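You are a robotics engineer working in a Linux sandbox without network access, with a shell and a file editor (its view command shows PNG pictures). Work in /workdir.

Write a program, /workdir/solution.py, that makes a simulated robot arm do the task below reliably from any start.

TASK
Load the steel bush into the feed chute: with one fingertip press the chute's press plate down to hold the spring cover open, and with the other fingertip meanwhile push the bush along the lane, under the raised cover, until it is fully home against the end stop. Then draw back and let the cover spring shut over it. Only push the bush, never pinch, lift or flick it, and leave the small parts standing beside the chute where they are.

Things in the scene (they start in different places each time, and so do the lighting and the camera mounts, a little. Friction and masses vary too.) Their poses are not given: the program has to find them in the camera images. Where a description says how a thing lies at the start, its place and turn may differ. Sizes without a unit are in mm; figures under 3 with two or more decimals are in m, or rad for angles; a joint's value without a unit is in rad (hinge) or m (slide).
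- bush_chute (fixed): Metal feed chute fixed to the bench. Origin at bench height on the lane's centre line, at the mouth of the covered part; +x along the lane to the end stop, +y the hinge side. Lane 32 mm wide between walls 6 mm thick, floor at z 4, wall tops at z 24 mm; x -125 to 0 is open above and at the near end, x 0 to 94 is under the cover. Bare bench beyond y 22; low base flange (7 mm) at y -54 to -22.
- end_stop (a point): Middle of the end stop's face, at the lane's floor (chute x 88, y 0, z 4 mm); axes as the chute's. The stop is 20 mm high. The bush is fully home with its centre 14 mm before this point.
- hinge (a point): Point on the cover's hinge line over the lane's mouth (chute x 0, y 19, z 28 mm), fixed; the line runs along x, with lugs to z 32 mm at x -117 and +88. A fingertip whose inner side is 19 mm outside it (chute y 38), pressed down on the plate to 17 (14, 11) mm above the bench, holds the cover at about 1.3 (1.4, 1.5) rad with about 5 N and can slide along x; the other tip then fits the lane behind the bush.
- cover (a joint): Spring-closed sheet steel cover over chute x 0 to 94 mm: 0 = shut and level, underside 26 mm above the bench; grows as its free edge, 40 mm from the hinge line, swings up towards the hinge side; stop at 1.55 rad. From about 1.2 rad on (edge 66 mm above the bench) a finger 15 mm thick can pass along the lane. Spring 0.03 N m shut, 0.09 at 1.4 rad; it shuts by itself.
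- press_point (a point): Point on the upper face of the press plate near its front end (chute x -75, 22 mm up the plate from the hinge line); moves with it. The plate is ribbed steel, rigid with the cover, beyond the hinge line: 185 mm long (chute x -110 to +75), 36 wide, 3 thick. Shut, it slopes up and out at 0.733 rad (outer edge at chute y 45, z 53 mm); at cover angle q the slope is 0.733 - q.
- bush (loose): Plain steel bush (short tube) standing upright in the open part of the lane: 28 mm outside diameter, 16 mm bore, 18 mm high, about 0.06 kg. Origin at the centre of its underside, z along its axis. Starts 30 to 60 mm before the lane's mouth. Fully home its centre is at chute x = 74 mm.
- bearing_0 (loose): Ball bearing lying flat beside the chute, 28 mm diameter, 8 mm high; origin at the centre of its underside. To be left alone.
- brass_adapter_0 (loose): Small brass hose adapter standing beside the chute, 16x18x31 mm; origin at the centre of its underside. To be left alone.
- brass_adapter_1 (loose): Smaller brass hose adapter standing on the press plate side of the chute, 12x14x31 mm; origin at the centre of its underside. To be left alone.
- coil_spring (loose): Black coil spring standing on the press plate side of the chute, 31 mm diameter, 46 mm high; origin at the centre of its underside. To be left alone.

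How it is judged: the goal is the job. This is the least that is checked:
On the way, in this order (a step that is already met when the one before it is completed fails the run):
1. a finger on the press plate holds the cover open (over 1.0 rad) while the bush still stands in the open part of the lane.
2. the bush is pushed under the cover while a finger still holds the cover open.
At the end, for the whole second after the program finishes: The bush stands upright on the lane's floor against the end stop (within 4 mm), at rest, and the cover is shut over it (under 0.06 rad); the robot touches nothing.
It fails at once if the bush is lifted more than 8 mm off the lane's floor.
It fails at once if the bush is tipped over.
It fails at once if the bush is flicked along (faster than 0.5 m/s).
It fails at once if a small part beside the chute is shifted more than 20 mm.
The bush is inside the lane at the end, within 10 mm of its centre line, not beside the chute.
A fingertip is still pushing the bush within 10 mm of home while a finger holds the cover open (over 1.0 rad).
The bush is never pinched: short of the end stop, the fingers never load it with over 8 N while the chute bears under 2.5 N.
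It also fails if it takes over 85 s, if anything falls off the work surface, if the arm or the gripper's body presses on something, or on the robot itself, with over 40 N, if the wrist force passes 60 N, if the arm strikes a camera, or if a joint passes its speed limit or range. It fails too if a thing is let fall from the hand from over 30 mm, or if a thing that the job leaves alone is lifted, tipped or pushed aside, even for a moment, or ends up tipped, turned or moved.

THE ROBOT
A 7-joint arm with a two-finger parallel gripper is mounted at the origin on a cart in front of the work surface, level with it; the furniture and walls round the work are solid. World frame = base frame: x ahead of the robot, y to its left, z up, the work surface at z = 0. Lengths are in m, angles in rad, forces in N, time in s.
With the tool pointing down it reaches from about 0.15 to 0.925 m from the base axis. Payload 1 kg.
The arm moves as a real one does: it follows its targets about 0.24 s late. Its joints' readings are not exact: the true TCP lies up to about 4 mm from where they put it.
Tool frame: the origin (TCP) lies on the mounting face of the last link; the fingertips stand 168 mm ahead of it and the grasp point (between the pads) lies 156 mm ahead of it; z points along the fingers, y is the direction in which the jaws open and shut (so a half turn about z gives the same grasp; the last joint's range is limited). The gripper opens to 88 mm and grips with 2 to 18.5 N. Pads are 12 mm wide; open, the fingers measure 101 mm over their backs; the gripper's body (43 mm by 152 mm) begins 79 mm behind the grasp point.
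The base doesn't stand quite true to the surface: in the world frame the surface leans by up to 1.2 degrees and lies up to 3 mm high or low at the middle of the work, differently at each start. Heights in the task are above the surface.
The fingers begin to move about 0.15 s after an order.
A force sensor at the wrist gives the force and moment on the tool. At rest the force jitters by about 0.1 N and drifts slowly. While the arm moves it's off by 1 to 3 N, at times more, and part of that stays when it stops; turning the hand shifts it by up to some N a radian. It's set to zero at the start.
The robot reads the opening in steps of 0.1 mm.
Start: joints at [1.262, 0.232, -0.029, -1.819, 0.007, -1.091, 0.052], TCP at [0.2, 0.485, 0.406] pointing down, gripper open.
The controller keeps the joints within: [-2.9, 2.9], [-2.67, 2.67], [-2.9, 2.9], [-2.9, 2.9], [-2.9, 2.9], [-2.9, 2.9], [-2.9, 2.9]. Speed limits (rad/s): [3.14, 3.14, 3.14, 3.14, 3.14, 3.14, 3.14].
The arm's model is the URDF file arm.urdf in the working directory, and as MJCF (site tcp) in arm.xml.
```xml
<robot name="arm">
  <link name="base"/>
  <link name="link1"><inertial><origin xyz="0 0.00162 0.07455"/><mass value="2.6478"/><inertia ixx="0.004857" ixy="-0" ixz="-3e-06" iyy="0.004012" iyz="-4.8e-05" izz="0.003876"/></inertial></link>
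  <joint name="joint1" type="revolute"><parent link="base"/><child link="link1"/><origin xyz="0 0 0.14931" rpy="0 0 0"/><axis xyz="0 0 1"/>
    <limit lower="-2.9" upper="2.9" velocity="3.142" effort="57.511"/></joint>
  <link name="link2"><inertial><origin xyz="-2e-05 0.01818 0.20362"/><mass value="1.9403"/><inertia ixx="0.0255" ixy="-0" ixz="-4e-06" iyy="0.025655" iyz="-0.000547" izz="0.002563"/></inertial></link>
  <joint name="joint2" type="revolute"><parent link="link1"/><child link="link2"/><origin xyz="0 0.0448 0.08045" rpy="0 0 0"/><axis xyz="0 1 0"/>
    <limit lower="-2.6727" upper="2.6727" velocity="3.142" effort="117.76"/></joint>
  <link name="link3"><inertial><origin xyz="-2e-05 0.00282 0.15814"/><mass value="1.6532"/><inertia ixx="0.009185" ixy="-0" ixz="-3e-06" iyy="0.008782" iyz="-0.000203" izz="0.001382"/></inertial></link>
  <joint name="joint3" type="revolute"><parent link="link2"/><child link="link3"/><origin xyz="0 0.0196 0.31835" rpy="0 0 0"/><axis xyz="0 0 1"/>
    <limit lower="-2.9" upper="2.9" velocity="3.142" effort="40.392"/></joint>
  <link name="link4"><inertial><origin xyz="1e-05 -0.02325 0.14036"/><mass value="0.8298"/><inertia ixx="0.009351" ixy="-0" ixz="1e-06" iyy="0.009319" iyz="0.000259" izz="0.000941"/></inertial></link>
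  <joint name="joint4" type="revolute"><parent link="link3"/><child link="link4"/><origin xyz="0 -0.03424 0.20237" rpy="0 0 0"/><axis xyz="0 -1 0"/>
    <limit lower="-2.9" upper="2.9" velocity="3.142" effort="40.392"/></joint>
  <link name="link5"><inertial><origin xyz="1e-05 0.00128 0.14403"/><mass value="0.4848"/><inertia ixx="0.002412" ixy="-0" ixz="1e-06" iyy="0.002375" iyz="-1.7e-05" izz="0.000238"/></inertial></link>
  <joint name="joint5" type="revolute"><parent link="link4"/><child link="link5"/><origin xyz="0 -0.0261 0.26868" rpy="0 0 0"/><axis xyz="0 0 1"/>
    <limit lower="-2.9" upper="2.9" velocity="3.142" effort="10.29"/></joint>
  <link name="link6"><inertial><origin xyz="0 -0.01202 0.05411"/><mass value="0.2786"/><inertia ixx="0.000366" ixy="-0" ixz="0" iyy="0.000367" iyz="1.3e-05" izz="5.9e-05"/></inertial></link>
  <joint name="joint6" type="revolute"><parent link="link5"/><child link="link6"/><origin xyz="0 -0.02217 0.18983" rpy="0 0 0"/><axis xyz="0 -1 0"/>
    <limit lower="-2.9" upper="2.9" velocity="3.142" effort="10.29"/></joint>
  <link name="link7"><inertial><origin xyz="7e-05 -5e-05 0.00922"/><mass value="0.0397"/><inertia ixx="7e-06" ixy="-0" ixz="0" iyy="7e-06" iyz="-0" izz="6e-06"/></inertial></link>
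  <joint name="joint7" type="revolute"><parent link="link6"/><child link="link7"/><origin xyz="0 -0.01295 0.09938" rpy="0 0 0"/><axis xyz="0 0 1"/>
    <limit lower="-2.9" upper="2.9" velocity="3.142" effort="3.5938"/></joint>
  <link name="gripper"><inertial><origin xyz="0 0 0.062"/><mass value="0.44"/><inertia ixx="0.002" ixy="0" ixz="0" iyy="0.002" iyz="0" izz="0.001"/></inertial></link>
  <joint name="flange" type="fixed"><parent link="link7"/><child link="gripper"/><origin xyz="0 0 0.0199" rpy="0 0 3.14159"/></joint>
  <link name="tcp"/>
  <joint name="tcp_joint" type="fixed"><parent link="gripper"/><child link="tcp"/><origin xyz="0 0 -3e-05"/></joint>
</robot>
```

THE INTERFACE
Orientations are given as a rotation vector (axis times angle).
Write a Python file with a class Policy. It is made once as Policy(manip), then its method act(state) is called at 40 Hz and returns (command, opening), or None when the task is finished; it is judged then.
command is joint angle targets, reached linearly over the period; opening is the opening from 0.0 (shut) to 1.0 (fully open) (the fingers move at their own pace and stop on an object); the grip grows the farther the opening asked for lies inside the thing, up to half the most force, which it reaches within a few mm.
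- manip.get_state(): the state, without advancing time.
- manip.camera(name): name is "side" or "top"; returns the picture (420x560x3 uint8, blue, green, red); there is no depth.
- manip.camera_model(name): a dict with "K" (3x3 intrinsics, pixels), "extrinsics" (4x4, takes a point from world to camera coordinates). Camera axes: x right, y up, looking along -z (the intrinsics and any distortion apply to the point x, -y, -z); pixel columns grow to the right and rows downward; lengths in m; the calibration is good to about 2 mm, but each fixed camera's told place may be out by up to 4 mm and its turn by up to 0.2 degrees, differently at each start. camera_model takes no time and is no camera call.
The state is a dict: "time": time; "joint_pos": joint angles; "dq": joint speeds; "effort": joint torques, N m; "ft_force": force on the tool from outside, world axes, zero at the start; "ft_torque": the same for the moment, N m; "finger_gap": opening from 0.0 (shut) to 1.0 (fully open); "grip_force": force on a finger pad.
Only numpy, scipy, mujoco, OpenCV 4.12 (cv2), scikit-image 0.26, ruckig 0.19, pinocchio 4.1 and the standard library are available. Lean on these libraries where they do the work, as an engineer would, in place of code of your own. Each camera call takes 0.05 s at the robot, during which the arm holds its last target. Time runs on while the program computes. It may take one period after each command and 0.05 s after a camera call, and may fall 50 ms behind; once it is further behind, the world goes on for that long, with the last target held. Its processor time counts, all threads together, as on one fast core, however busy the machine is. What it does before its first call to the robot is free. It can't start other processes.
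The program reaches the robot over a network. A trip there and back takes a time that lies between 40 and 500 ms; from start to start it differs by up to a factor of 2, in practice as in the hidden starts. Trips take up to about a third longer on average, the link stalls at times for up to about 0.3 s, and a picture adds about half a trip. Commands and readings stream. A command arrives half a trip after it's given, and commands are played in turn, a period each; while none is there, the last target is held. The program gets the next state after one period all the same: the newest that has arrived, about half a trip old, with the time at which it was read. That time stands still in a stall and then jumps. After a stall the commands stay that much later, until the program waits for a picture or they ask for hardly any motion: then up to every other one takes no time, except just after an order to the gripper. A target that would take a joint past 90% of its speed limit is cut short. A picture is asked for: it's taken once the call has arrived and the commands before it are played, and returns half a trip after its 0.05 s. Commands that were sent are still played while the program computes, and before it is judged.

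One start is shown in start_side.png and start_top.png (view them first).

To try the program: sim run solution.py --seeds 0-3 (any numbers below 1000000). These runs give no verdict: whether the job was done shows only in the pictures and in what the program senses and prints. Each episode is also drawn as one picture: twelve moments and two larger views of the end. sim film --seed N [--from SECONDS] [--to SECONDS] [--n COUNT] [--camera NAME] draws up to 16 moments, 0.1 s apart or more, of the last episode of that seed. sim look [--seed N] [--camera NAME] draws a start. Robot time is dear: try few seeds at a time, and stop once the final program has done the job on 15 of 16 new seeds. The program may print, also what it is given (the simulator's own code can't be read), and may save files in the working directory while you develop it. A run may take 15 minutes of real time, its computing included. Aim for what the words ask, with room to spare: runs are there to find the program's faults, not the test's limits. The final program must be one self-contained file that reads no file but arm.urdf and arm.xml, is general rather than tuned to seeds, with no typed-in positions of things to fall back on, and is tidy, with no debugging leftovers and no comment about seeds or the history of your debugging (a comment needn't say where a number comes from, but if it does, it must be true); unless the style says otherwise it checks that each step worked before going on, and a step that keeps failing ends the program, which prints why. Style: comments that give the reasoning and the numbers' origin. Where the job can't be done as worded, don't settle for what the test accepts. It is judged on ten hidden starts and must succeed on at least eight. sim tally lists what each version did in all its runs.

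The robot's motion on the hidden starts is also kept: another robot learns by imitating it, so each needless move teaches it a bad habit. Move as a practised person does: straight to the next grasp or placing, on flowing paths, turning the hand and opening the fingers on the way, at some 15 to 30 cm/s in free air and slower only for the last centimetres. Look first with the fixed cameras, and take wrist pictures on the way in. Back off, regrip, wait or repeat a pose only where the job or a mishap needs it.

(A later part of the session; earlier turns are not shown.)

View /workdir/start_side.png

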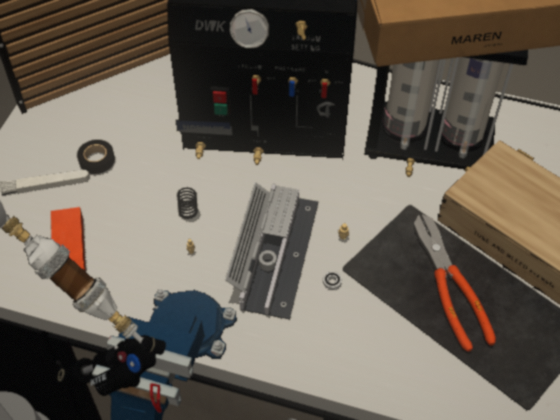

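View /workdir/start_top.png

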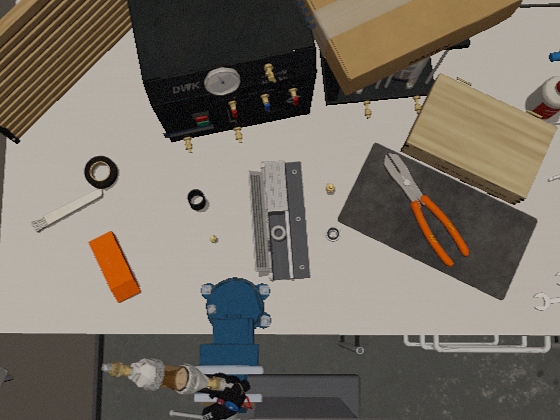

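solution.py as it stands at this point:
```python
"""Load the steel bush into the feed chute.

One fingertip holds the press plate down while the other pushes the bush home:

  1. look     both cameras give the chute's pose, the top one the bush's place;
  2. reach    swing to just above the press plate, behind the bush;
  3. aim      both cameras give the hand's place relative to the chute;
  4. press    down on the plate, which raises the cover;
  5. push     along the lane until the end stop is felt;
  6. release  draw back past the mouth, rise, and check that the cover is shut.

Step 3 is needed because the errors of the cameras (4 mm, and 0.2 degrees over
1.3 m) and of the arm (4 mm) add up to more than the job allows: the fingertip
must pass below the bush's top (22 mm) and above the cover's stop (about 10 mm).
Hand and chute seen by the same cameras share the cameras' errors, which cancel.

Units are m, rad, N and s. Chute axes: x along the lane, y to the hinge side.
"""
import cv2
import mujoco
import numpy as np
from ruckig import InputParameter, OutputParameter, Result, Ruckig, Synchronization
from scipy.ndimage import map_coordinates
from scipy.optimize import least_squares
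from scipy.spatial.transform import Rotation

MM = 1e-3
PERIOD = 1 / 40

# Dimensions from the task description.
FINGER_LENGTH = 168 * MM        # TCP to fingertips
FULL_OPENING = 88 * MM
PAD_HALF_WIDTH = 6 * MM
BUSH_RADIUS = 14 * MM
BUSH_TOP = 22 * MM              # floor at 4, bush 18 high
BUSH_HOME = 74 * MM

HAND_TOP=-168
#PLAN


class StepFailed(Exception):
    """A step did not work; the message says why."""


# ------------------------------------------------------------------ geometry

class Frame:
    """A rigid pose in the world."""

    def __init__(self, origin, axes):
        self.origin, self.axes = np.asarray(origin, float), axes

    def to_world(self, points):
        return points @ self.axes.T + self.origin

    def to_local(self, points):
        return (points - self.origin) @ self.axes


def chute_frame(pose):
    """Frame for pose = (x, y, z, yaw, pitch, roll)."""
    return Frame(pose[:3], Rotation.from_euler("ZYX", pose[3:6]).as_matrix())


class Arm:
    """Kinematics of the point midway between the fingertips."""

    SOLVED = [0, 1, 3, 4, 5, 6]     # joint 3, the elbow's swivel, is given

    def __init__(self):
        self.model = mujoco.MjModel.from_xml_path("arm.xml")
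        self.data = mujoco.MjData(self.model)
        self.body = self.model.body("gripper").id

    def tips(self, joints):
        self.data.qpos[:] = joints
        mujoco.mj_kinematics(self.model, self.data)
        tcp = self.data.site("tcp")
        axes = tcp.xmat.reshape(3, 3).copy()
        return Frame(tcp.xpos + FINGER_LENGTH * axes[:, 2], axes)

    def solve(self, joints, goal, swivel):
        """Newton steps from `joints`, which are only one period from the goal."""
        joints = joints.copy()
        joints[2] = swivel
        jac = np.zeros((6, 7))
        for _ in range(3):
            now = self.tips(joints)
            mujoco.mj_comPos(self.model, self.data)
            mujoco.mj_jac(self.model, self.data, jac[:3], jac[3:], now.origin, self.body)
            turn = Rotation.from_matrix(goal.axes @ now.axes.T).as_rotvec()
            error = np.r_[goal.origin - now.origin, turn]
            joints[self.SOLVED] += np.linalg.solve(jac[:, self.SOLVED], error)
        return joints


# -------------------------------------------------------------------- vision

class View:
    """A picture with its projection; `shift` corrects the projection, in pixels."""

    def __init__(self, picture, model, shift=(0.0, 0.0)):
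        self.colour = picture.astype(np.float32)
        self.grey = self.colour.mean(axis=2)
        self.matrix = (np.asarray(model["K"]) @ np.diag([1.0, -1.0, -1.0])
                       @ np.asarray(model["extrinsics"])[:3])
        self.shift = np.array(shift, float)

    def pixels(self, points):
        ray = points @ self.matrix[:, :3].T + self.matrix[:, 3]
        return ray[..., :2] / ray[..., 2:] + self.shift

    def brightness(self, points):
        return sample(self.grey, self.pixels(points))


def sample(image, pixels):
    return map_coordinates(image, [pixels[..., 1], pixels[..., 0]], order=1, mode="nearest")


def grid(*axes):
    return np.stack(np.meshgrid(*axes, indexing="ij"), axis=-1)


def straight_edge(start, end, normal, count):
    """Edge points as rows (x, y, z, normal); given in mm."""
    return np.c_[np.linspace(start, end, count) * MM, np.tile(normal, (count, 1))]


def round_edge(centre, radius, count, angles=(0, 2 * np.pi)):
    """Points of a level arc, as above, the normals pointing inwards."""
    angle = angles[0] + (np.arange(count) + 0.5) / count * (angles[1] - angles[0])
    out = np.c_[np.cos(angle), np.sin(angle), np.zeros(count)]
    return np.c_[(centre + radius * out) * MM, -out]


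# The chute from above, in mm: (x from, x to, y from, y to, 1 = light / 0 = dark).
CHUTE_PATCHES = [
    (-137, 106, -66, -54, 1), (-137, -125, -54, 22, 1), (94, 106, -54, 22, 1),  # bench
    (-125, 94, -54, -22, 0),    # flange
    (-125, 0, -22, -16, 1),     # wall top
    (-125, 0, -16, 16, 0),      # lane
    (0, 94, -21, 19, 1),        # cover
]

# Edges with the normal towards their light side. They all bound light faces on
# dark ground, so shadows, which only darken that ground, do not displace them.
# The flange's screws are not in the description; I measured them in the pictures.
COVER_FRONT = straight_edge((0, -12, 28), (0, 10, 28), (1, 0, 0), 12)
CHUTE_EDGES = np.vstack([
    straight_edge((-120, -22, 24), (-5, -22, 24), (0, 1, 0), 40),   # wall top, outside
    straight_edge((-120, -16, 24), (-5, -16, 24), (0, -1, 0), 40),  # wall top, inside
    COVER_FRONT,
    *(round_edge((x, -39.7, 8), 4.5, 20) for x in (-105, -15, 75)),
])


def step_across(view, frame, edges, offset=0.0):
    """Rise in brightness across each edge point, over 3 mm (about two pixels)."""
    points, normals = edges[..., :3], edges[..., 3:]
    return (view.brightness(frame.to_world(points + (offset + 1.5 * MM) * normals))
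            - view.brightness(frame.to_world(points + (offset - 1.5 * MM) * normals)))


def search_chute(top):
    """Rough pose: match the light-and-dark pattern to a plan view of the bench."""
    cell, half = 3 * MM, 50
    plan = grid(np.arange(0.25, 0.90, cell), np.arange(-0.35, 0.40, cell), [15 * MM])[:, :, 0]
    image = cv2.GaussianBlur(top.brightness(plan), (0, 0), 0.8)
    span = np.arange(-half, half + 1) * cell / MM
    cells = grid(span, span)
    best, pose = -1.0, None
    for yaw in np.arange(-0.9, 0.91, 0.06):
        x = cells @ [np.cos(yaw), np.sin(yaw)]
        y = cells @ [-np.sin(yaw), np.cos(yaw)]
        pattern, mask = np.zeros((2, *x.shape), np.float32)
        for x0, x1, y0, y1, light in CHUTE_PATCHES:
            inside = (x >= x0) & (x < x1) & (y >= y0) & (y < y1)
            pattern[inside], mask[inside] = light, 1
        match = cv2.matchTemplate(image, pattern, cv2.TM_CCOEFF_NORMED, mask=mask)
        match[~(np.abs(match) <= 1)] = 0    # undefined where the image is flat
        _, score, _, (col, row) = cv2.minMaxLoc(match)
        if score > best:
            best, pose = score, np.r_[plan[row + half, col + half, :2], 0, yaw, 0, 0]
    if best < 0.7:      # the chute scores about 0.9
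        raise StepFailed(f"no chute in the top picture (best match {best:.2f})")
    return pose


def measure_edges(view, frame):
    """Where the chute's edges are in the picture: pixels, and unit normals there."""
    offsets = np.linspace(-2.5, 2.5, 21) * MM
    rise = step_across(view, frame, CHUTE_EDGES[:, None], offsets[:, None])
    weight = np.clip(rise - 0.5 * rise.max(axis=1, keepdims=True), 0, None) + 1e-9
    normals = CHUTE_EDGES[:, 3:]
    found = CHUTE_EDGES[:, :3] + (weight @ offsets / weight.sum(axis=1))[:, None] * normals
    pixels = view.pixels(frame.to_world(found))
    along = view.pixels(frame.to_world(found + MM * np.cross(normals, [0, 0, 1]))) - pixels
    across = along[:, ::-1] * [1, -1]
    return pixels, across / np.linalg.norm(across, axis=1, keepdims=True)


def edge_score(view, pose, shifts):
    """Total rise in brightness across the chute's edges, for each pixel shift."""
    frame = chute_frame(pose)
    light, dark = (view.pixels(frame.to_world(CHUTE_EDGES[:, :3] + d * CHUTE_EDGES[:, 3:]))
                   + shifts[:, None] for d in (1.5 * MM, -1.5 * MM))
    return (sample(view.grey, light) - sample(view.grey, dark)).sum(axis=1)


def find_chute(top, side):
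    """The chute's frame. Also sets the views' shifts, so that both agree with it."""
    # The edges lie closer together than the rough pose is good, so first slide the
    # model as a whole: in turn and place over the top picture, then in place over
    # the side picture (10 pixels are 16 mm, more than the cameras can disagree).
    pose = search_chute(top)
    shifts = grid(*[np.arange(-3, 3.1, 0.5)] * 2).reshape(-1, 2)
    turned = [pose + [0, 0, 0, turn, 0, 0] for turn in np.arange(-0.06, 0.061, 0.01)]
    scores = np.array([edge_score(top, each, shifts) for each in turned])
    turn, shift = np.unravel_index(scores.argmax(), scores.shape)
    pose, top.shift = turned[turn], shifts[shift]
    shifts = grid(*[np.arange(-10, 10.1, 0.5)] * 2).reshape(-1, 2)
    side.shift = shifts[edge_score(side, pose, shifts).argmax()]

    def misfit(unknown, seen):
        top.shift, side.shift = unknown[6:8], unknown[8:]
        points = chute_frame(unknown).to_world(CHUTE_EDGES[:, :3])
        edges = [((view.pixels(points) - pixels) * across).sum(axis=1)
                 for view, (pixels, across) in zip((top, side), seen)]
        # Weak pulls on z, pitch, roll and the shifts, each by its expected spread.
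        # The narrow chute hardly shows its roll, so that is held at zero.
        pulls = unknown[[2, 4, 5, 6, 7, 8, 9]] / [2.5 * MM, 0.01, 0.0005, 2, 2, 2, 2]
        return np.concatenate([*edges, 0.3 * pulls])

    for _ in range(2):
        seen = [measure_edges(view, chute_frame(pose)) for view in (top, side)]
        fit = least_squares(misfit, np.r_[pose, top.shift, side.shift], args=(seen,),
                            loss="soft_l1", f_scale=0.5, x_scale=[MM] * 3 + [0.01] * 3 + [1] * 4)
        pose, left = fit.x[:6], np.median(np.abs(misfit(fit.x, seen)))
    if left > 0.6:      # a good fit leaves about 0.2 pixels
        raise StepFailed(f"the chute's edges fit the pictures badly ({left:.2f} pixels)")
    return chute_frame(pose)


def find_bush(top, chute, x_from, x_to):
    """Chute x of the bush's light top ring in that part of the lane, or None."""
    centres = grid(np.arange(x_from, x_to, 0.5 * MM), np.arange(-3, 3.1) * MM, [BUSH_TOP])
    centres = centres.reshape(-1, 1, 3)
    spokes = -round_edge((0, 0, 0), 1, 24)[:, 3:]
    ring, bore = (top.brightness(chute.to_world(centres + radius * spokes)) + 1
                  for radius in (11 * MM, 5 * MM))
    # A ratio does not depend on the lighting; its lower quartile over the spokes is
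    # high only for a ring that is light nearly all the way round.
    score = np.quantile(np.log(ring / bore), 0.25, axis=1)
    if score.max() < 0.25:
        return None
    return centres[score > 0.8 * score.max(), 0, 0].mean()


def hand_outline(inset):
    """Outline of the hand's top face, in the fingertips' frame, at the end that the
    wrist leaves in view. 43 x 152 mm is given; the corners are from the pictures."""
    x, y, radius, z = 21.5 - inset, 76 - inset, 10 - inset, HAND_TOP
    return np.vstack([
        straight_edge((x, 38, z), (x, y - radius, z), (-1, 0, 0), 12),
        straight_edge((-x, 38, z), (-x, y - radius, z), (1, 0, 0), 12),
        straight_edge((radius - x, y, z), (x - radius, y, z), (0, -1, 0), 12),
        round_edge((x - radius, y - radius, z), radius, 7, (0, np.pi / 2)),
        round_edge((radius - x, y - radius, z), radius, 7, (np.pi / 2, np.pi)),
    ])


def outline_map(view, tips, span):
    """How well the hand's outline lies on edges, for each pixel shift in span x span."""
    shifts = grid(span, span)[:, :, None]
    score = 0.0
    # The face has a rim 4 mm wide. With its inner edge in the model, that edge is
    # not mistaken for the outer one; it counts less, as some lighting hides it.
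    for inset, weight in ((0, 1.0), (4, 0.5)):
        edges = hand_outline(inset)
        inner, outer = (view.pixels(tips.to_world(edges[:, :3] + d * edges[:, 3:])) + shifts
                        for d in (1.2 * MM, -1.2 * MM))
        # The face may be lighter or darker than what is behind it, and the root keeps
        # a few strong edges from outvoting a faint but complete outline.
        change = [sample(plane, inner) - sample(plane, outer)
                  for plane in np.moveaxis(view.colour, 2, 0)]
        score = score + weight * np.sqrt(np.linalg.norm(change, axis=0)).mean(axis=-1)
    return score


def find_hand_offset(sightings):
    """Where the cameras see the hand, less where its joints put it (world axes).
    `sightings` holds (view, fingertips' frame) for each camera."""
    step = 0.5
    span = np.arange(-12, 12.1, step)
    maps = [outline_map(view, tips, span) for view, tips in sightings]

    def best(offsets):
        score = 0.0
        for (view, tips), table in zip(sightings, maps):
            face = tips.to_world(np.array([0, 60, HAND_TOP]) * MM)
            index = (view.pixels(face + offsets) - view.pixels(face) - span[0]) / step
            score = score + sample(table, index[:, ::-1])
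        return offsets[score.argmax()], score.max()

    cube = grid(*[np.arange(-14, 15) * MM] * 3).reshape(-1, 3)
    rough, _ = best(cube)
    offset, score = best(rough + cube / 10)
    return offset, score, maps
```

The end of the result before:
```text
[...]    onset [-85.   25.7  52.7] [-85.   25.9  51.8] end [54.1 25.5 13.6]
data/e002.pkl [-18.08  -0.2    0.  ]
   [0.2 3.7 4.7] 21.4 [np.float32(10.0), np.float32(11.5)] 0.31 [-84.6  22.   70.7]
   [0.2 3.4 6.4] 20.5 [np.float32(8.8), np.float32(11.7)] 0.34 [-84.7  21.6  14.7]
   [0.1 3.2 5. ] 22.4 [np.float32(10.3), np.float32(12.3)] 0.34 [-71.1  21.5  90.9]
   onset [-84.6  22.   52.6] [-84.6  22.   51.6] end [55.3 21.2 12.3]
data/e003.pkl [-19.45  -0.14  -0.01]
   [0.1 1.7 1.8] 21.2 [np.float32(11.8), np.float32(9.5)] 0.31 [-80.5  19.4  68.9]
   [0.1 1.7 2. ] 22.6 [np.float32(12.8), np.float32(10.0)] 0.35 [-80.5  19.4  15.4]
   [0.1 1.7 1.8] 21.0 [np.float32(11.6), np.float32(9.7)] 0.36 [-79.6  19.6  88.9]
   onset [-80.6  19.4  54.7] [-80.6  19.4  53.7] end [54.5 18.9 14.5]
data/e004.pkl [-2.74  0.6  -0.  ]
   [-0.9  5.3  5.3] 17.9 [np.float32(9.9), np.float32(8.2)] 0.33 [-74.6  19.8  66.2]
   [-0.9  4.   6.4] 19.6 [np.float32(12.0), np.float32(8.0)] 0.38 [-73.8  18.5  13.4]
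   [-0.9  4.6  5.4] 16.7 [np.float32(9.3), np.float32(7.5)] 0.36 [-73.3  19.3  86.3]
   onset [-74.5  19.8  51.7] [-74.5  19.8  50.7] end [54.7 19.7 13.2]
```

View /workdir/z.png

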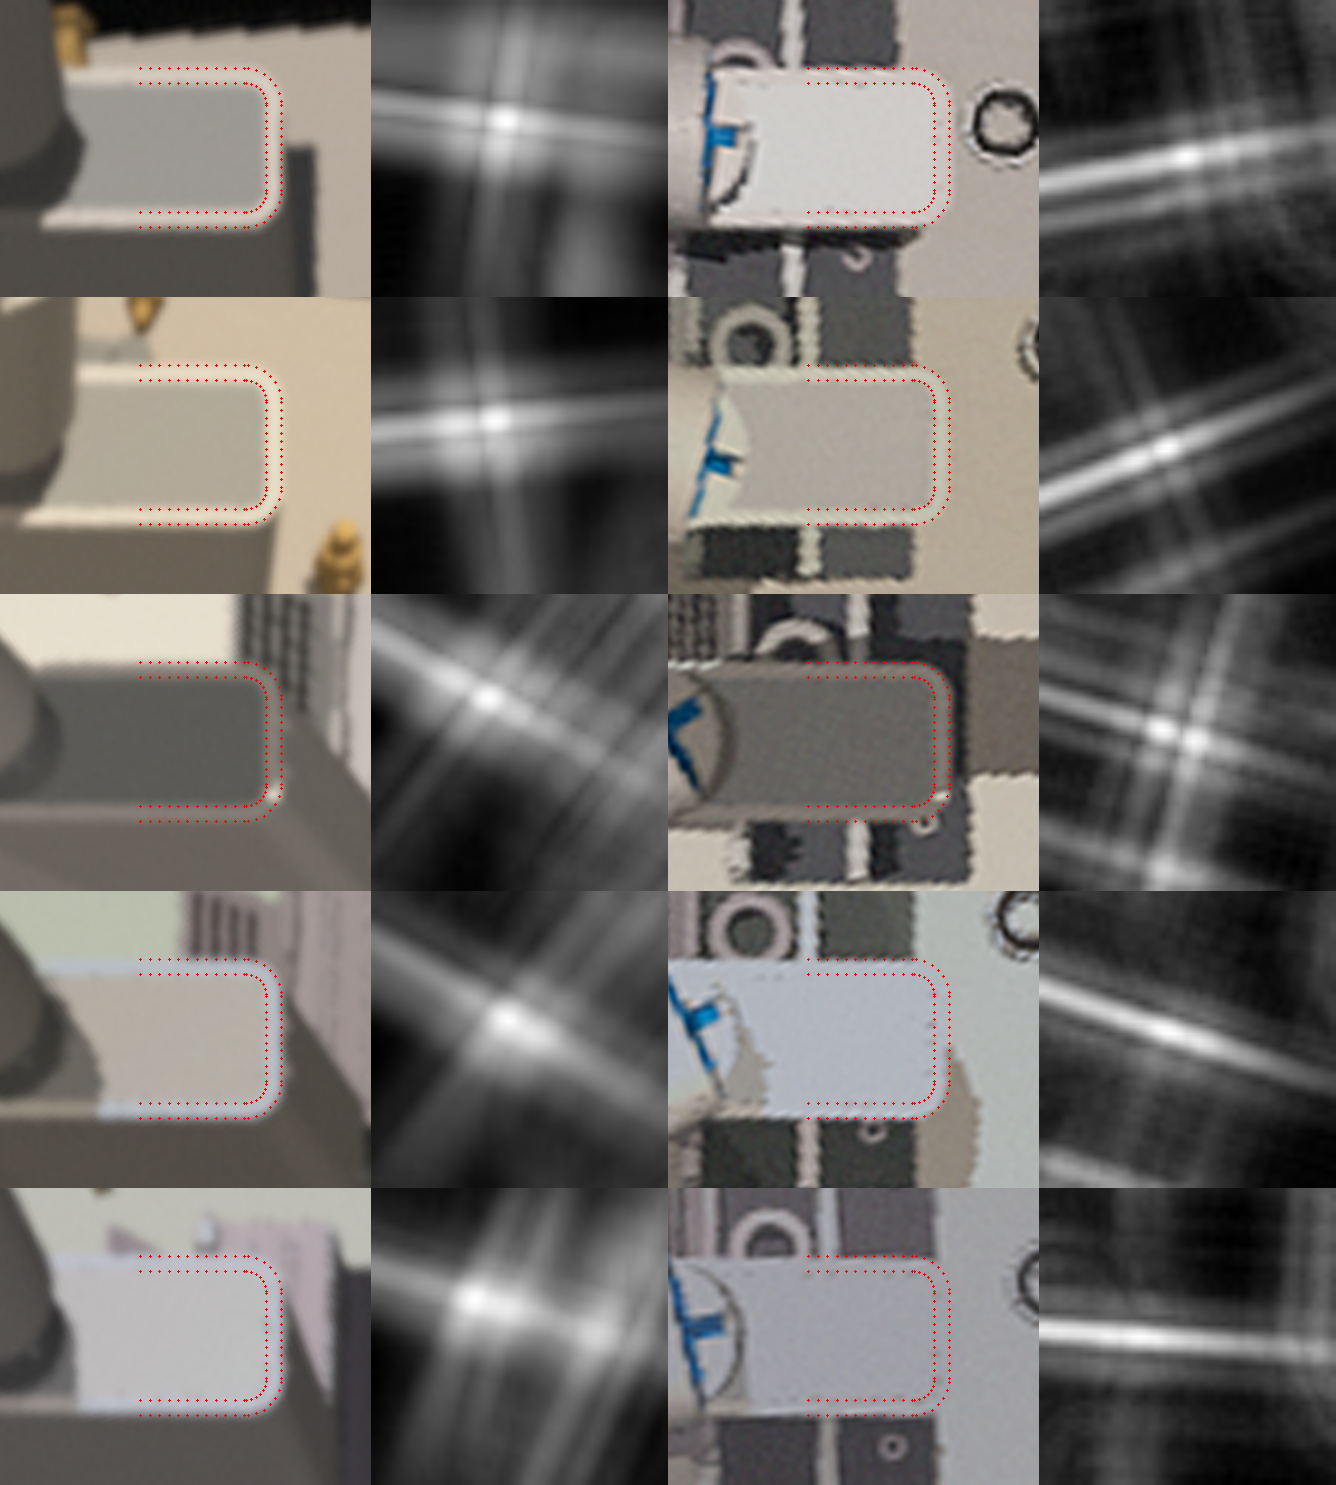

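```bash
cd /workdir; cat > ang.py <<'E'
from solution import *
import pickle,sys
L=[]
for f in sys.argv[1:]:
    D=pickle.load(open(f,'rb'));P=D['pics'];T,S=[View(p[1],p[2]) for p in P[:2]];c=find_chute(T,S);col=[]
    for p,v0 in zip(P[4:6],(S,T)):
        v=View(p[1],p[2],v0.shift);u=v.pixels(c.to_world(np.array([.065,.012,.045]))).astype(int)-[22,30];k=9
        I=cv2.resize(p[1][u[1]:u[1]+60,u[0]:u[0]+44],None,fx=k,fy=k,interpolation=cv2.INTER_CUBIC)
        for q,cl in zip((1.,1.1,1.2,1.3,1.4,1.5),[(255,255,255),(0,0,0),(0,0,255),(0,255,0),(255,0,0),(0,255,255)]):
            for x in(.094,.06,.03):
                w=(v.pixels(c.to_world(np.array([x,.019-.04*np.cos(q)-.001*np.sin(q),.028+.04*np.sin(q)-.001*np.cos(q)])))-u+.5)*k;cv2.circle(I,tuple(w.astype(int).tolist()),2,cl,-1)
        col.append(I)
    L.append(np.vstack(col))
cv2.imwrite('z.png',np.hstack(L))
E
python ang.py data/e00[0-4].pkl
```

View /workdir/z.png

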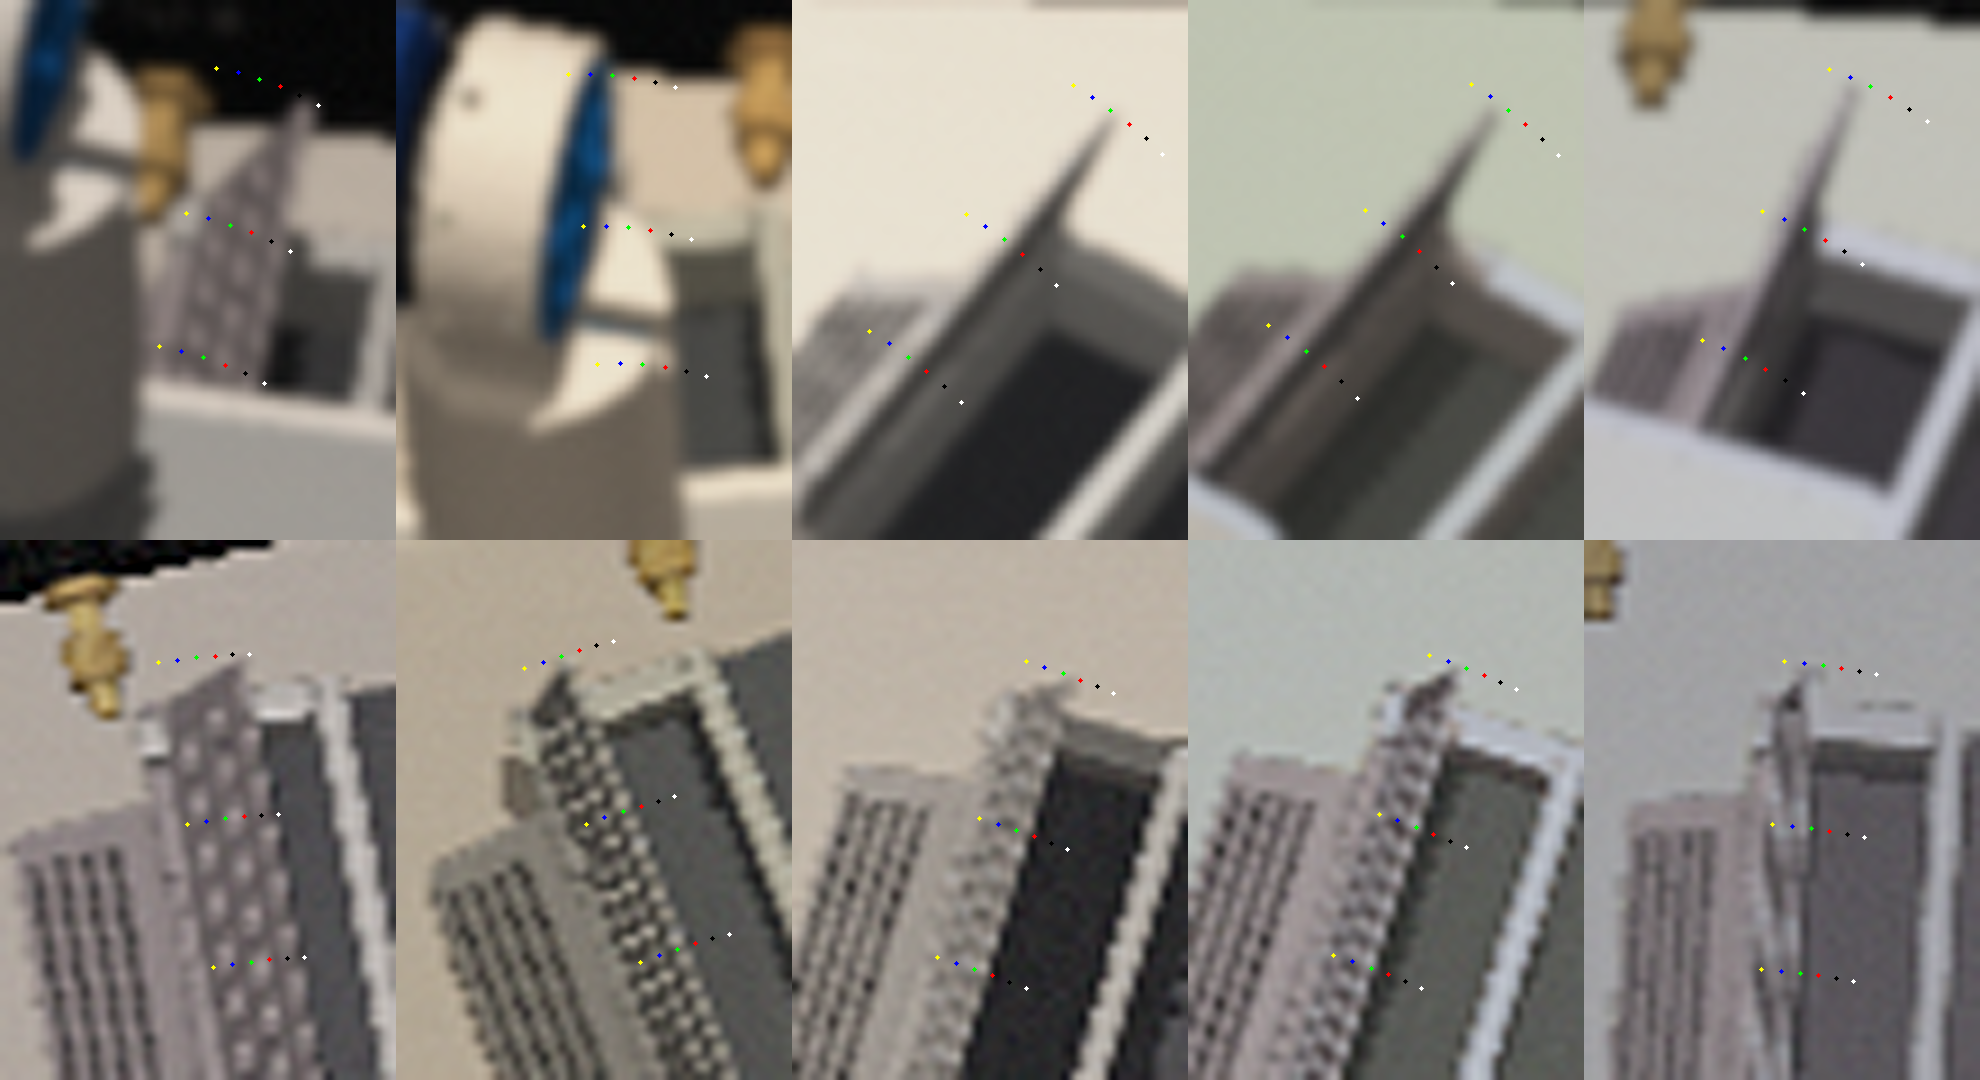

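```bash
cd /workdir; python - <<'E'
s=open('solution.py').read()
s=s.replace("SCREWS=(-105,-15,75);","").replace("HAND_TOP=-168\n#PLAN\n",'''# The hand's top face in the fingertips' frame, in mm. It lies about at the TCP; the
# figure is set so that the cameras agree with the cover angles seen while pressing.
HAND_TOP = -166.5

# The hand's path, for the point midway between the fingertips, in the chute's frame.
# The description puts the pressing finger's inner side at y 38 and its tip at z 14
# for a cover angle of 1.4 rad. This gap then centres the other finger in the lane.
GAP = 36 * MM
PUSH_Y = 38 * MM - GAP / 2
PUSH_Z = 14 * MM
# The finger lands 2 mm nearer the hinge and follows the plate outwards: from about
# y 40 on it catches on the shut plate's outer edge and wedges there.
LAND_Y = PUSH_Y - 2 * MM
# Its outer side, 6.5 mm further out, meets the plate's upper face at this height.
TOUCH_Z = 30 * MM + (LAND_Y + GAP / 2 + 6.5 * MM - 19 * MM) * np.tan(0.733)
HOVER_Z = 68 * MM               # over the plate's edge (54) by more than the errors
RUN_UP = 12 * MM                # between finger and bush on the way down
HOME_X = BUSH_HOME - BUSH_RADIUS - PAD_HALF_WIDTH
CLEAR_X = -16 * MM              # behind this the cover cannot touch the lane finger
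# Leaning the hand back keeps its body 1 cm further from the things beyond the end
# stop, and makes the finger push with its very tip, low on the bush.
LEAN = 0.08
SWIVEL = -0.25                  # joint 3: elbow to the left, out of the side camera's way

SWING_SPEED = 0.27
PRESS_SPEED = 0.05              # the touch is then timed to about 1 mm
SLIDE_SPEED = 0.09              # far below the 0.5 m/s of a flick
BACK_SPEED = 0.12
RISE_SPEED = 0.09               # the cover follows the finger and shuts gently
# A touch is known up to 1 s after the command that caused it, and the arm yields only
# about 1 mm for 4 N, so this speed keeps the load on the end stop near 10 N.
CREEP_SPEED = 0.003

# The pad reading, which is free of the wrist sensor's drift, shows 0.5 N on first
# touching the plate and 1 to 2 N while holding it down.
PAD_TOUCH = 0.2
MAX_FORCE = 15.0                # pressing and sliding take about 5 N
ATTEMPTS = 3
''')
a=s.index("    return offset, score, maps")
s=s[:a].replace("def find_hand_offset","def find_hand_offset")+'''    if score < 12 or np.abs(rough).max() > 13.5 * MM:   # a true outline scores 17 or more
        raise StepFailed(f"the hand is not seen where it should be (score {score:.1f})")
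    return offset


def cover_is_shut(top, chute):
    """Only the shut cover makes a light edge right across the lane's mouth."""
    level = top.brightness(chute.to_world(COVER_FRONT[:, :3])) + 1
    rise = step_across(top, chute, COVER_FRONT[:, None], np.linspace(-2, 2, 5)[:, None] * MM)
    return np.quantile(rise.max(axis=1) / level, 0.2) > 0.2


# -------------------------------------------------------------------- motion

class Profile:
    """Jerk-limited motion, each axis on its own; the goal may change at any period."""

    def __init__(self, position, acceleration, jerk):
        axes = len(position)
        self.otg = Ruckig(axes, PERIOD)
        self.input, self.output = InputParameter(axes), OutputParameter(axes)
        self.input.current_position = list(position)
        self.input.max_acceleration = [acceleration] * axes
        self.input.max_jerk = [jerk] * axes
        self.input.synchronization = Synchronization.No
        self.position, self.arrived = np.array(position), False

    def step(self, goal, speeds):
        self.input.target_position, self.input.max_velocity = list(goal), list(speeds)
        self.arrived = self.otg.update(self.input, self.output) == Result.Finished
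        self.output.pass_to_input(self.input)
        self.position = np.array(self.output.new_position)
        return self.position


class Policy:
    """The steps are generators that yield one command a period."""

    def __init__(self, manip):
        self.manip = manip
        self.arm = Arm()
        self.state = None
        self.joints = None      # the last command
        self.chute = None       # the chute's frame as the cameras see it
        self.frame = None       # the same as the arm's joints reckon it
        self.shifts = {}        # each camera's pixel correction
        self.hover = None       # where the press starts, in the chute's frame
        self.hand_axes = None
        self.profile = None
        self.commands = self.run()

    def act(self, state):
        self.state = state
        return next(self.commands, None)

    def run(self):
        self.joints = np.array(self.state["joint_pos"])
        if not self.look():
            print("Giving up: the chute and the bush were not found.")
            return
        yield from self.reach()
        for _ in range(ATTEMPTS):
            try:
                yield from self.aim()
                yield from self.press()
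                yield from self.push()
                yield from self.release()
                self.check_loaded()
                print("Done: the bush is home and the cover is shut.")
                return
            except StepFailed as why:
                print(f"Step failed: {why}.")
                yield from self.release()
        print(f"Giving up after {ATTEMPTS} attempts.")

    # Helpers

    def view(self, name):
        return View(self.manip.camera(name), self.manip.camera_model(name),
                    self.shifts.get(name, (0, 0)))

    def command(self, tips, swivel=SWIVEL):
        self.joints = self.arm.solve(self.joints, tips, swivel)
        return self.joints, GAP / FULL_OPENING

    def towards(self, goal, speeds):
        """The next command on the way to a point in the chute's frame."""
        point = self.frame.to_world(self.profile.step(goal, speeds))
        return self.command(Frame(point, self.hand_axes))

    def restart_profile(self):
        """Plan on from the last command, at rest, in the present frame."""
        here = self.frame.to_local(self.arm.tips(self.joints).origin)
        self.profile = Profile(here, acceleration=0.35, jerk=3.0)

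    def measured(self):
        """The fingertips in the chute's frame, by the newest (late) reading."""
        return self.frame.to_local(self.arm.tips(self.state["joint_pos"]).origin)

    def check_force(self, doing, limit=MAX_FORCE):
        force = np.linalg.norm(self.state["ft_force"])
        if force > limit:
            raise StepFailed(f"{force:.0f} N on the hand while {doing}")

    # Steps

    def look(self):
        """Find the chute and the bush while the arm is out of the way."""
        for _ in range(ATTEMPTS):
            top, side = self.view("top"), self.view("side")
            try:
                chute = find_chute(top, side)
                # The finger has to come down behind the bush and still on the plate.
                bush = find_bush(top, chute, -75 * MM, -BUSH_RADIUS)
                if bush is None:
                    raise StepFailed("no bush in the open part of the lane")
            except StepFailed as why:
                print(f"Step failed: {why}.")
                continue
            self.chute = self.frame = chute
            self.shifts = {"top": top.shift, "side": side.shift}
            self.hover = np.array([bush - BUSH_RADIUS - PAD_HALF_WIDTH - RUN_UP, LAND_Y, HOVER_Z])
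            # Fingers down, jaws across the lane; of the two ways round, this is the one
            # that the swing about the base brings the hand to with little wrist turn.
            lean = Rotation.from_euler("y", -LEAN).as_matrix()
            self.hand_axes = chute.axes @ lean @ np.diag([1.0, -1.0, -1.0])
            return True
        return False

    def reach(self):
        """Swing round the base to the hover point, setting hand and fingers on the way.
        The arc passes outside the tall work held in the vice, which a straight line
        would graze, and it comes down late, so it clears the small parts."""
        start, swivel = self.arm.tips(self.joints), self.joints[2]
        first, last = (np.array([np.hypot(x, y), np.arctan2(y, x), z])
                       for x, y, z in (start.origin, self.frame.to_world(self.hover)))
        turn = Rotation.from_matrix(self.hand_axes @ start.axes.T).as_rotvec()

        def point(share):
            radius, angle, z = first + (last - first) * [share, share, share ** 3]
            return np.array([radius * np.cos(angle), radius * np.sin(angle), z])

        shares = np.linspace(0, 1, 400)
        steps = np.linalg.norm(np.diff([point(share) for share in shares], axis=0), axis=1)
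        lengths = np.r_[0, np.cumsum(steps)]
        progress = Profile([0.0], acceleration=0.5, jerk=1.5)
        while not progress.arrived:
            share = np.interp(progress.step(lengths[-1:], [SWING_SPEED])[0], lengths, shares)
            axes = Rotation.from_rotvec(share * turn).as_matrix() @ start.axes
            yield self.command(Frame(point(share), axes), swivel + share * (SWIVEL - swivel))
        self.restart_profile()

    def aim(self):
        """Measure the hand against the chute and correct the arm's frame by it."""
        for _ in range(round(0.4 / PERIOD)):    # the arm is 0.24 s late: let it arrive
            yield self.joints, GAP / FULL_OPENING
        sightings = [(self.view(name), self.arm.tips(self.manip.get_state()["joint_pos"]))
                     for name in ("side", "top")]
        self.frame = Frame(self.chute.origin - find_hand_offset(sightings), self.chute.axes)
        self.restart_profile()

    def press(self):
        """Press the plate down. The first touch is a second measure of the height."""
        goal = np.array([self.hover[0], LAND_Y, PUSH_Z])
        touched, height = False, self.measured()[2]
        deadline = self.state["time"] + 5
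        while not (touched and self.profile.position[2] < goal[2] + MM):
            self.check_force("pressing the plate")
            above, height = height, self.measured()[2]
            if not touched and self.state["grip_force"] > PAD_TOUCH:
                touched = True
                # The touch lies between two readings; a stalled link spreads them.
                error = (above + height) / 2 - TOUCH_Z
                if abs(error) > 6 * MM + (above - height) / 2:
                    raise StepFailed(f"the first touch was {error / MM:+.0f} mm from the plate")
                if above - height < 4 * MM:
                    goal[2] += error / 2    # cameras and touch are about equally good
            if (not touched and height < TOUCH_Z - 8 * MM) or self.state["time"] > deadline:
                raise StepFailed("the finger did not meet the press plate")
            if self.profile.position[2] < 35 * MM:      # the plate is nearly level
                goal[1] = PUSH_Y
            yield self.towards(goal, [PRESS_SPEED] * 3)
        self.frame.origin = self.frame.origin + (goal[2] - PUSH_Z) * self.frame.axes[:, 2]
        self.profile.rebase([0, 0, PUSH_Z - goal[2]])

    def push(self):
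        """Slide along the lane until the bush is felt to meet the end stop."""
        cover_open, sliding = False, []
        deadline = self.state["time"] + 10
        while True:
            x, _, z = self.measured()
            pad = self.state["grip_force"]
            load = np.array([pad, -self.state["ft_force"] @ self.frame.axes[:, 0]])
            if pad < PAD_TOUCH:
                raise StepFailed("the finger lost the press plate")
            if x < HOME_X - 5 * MM:
                self.check_force("pushing the bush")
                sliding.append(load)
            elif np.all(load - np.median(sliding[-20:], axis=0) > [0.6, 1.2]):
                return      # pad and wrist both show more than the sliding friction
            if x > HOME_X + 6 * MM or self.state["time"] > deadline:
                raise StepFailed("the bush was not felt to reach the end stop")

            # The finger may enter the mouth only once the readings show the plate
            # held down; 4 mm short of the full depth the cover is at 1.27 rad.
            cover_open = cover_open or z < PUSH_Z + 4 * MM
            if not cover_open:
                goal, speed = CLEAR_X, SLIDE_SPEED
            elif self.profile.position[0] < HOME_X - 1.2 * MM:
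                goal, speed = HOME_X - MM, SLIDE_SPEED
            else:
                goal, speed = HOME_X + 8 * MM, CREEP_SPEED
            yield self.towards([goal, PUSH_Y, PUSH_Z], [speed, PRESS_SPEED, PRESS_SPEED])

    def release(self):
        """Draw back with the cover still held, and rise once the finger is clear of it.
        Ending at the hover point leaves the mouth in the top camera's view."""
        goal = self.profile.position.copy()
        goal[0] = self.hover[0]
        while True:
            if self.profile.position[0] < CLEAR_X:
                goal = self.hover
            yield self.towards(goal, [BACK_SPEED, PRESS_SPEED, RISE_SPEED])
            if goal is self.hover and self.profile.arrived:
                return

    def check_loaded(self):
        top = self.view("top")
        if find_bush(top, self.chute, self.hover[0] + 40 * MM, 0) is not None:
            raise StepFailed("the bush is still in the open part of the lane")
        if not cover_is_shut(top, self.chute):
            raise StepFailed("the cover did not shut")
'''
# keep the pressing depth as state rather than moving the frame under a running profile
s=s.replace('''        self.frame.origin = self.frame.origin + (goal[2] - PUSH_Z) * self.frame.axes[:, 2]
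        self.profile.rebase([0, 0, PUSH_Z - goal[2]])
''','''        return goal[2]
''').replace('''"""Press the plate down. The first touch is a second measure of the height."""''','''"""Press the plate down and return the height to hold. The first touch is a
        second measure of that height."""''').replace("                yield from self.press()\n                yield from self.push()","                depth = yield from self.press()\n                yield from self.push(depth)").replace("def push(self):","def push(self, depth):").replace("z < PUSH_Z + 4 * MM","z < depth + 4 * MM").replace("[goal, PUSH_Y, PUSH_Z]","[goal, PUSH_Y, depth]").replace("def check_force(self, doing, limit=MAX_FORCE)","def check_force(self, doing)").replace("force > limit","force > MAX_FORCE")
open('solution.py','w').write(s)
E
cat > wrap.txt <<'E'

import pickle,glob
_P=Policy
class Policy(_P):
    def __init__(s,m):
        super().__init__(m);s.D={'log':[],'pics':[]}
    def view(s,n):
        v=super().view(n);s.D['pics'].append((n,v.colour.astype('u1'),s.manip.camera_model(n),s.manip.get_state(),s.joints.copy()));return v
    def act(s,st):
        r=super().act(st)
        if r is None:
            s.D.update(frame=(s.frame.origin,s.frame.axes),chute=(s.chute.origin,s.chute.axes),hover=s.hover)
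            pickle.dump(s.D,open('/workdir/data/r%03d.pkl'%len(glob.glob('/workdir/data/r*.pkl')),'wb'))
        else: s.D['log'].append((st,r,s.commands.gi_yieldfrom.__name__))
        return r
E
cat > rep.py <<'E'
from solution import *
import pickle,sys
np.set_printoptions(suppress=True,linewidth=200,precision=1)
exec(open('plot.py').read().split('for f in sys')[0].split('rows=[]')[1]);arm=Arm();rows=[]
for f in sys.argv[1:]:
    D=pickle.load(open(f,'rb'));Fr=Frame(*D['frame']);L=D['log']
    P=np.array([Fr.to_local(arm.tips(l[0]['joint_pos']).origin) for l in L])*1e3;C=np.array([Fr.to_local(arm.tips(l[1][0]).origin) for l in L])*1e3
    F=np.array([l[0]['ft_force']@Fr.axes for l in L]);g=np.array([l[0]['grip_force'] for l in L]);t=np.array([l[0]['time'] for l in L]);ph=np.array([l[2] for l in L]);i=np.argmax(g>.2)
    print(f,'off',(D['chute'][0]-Fr.origin)@Fr.axes*1e3,'onset',P[i-1],P[i,2].round(1),'exp %.1f'%(TOUCH_Z*1e3),'end',P[P[:,0].argmax()],'cmd',C[C[:,0].argmax()],'Fmax %.1f'%np.linalg.norm(F,axis=1).max(),'gmin %.2f'%g[ph=='push'].min(),
      'unsettled',[round(1e3*np.linalg.norm(arm.tips(p[3]['joint_pos']).origin-arm.tips(p[4]).origin),1) for p in D['pics'][2:]],{k:round(t[ph==k][0],1) for k in dict.fromkeys(ph.tolist())})
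    k=ph!='reach';V=np.r_[0,np.linalg.norm(np.diff(C,axis=0),axis=1)*40]
    rows.append(np.hstack([panel(t[k]*10,[-F[k,0],F[k,1],F[k,2],2*g[k]],(40,160),(-6,16),f,640),panel(P[k,0],[(P[k,2]-10),P[k,1]-10],(-100,70),(0,30),'z-10,y-10',640),panel(np.arange(len(V))/4,[V/10],(0,120),(0,32),'cmd speed',640)]))
cv2.imwrite('z.png',np.vstack(rows))
E
python - <<'E'
from solution import *
import pickle,glob
for f in sorted(glob.glob('data/e00[1-4].pkl')):
    P=pickle.load(open(f,'rb'))['pics'];T,S=[View(p[1],p[2]) for p in P[:2]];c=find_chute(T,S)
    print([(cover_is_shut(v,c),find_bush(v,c,-.035,0)) for v in [View(P[k][1],P[k][2],T.shift) for k in(3,5,7)]])
E
cat solution.py wrap.txt > dev.py; for s in 3 1 2; do sim run dev.py --seeds $s; done; python rep.py data/r*.pkl
```

View /workdir/z.png

```text
[(np.True_, None), (np.False_, None), (np.True_, None)]
[(np.True_, None), (np.False_, None), (np.True_, None)]
[(np.True_, None), (np.False_, None), (np.True_, None)]
[(np.True_, None), (np.False_, None), (np.True_, None)]
seed 3: ran (14.5 s, 0.29 s of it while the program computed)
  peaks (forces smoothed over 0.04 s; joint_speed as a share of its limit): {'wrist_N': 9.95, 'joint_speed': 0.13}
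  printed:
    Done: the bush is home and the cover is shut.
seed 3 drawn, picture: /workdir/pics/film_14_3.png
1 run
seed 1: ran (15.97 s, 0.25 s of it while the program computed)
  peaks (forces smoothed over 0.04 s; joint_speed as a share of its limit): {'wrist_N': 12.46, 'joint_speed': 0.13}
  printed:
    Done: the bush is home and the cover is shut.
seed 1 drawn, picture: /workdir/pics/film_15_1.png
1 run
seed 2: ran (15.21 s, 0.26 s of it while the program computed)
  peaks (forces smoothed over 0.04 s; joint_speed as a share of its limit): {'wrist_N': 10.62, 'joint_speed': 0.13}
  printed:
    Done: the bush is home and the cover is shut.
seed 2 drawn, picture: /workdir/pics/film_16_2.png
1 run
data/r000.pkl off [-1.5  1.3  7.9] onset [-81.   18.   50.7] 48.4 exp 51.2 end [54.1 20.2 12.8] cmd [56.8 20.  13.2] Fmax 9.9 gmin 0.78 unsettled [np.float64(0.3), np.float64(0.0), np.float64(1.5)] {'reach': np.float64(0.0), 'aim': np.float64(4.1), 'press': np.float64(4.5), 'push': np.float64(7.3), 'release': np.float64(10.4)}
data/r001.pkl off [0.4 2.5 6.1] onset [-82.9  18.2  61.5] 52.3 exp 51.2 end [54.1 20.1 13.8] cmd [57.3 20.  14. ] Fmax 12.9 gmin 0.65 unsettled [np.float64(0.3), np.float64(0.0), np.float64(1.4)] {'reach': np.float64(0.0), 'aim': np.float64(4.6), 'press': np.float64(5.0), 'push': np.float64(8.2), 'release': np.float64(11.6)}
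data/r002.pkl off [-0.   3.4  7.3] onset [-86.2  18.1  54.5] 53.4 exp 51.2 end [55.  20.  15.2] cmd [57.6 20.  15.4] Fmax 10.7 gmin 0.56 unsettled [np.float64(0.1), np.float64(0.0), np.float64(1.3)] {'reach': np.float64(0.0), 'aim': np.float64(4.1), 'press': np.float64(4.6), 'push': np.float64(7.4), 'release': np.float64(11.0)}
```

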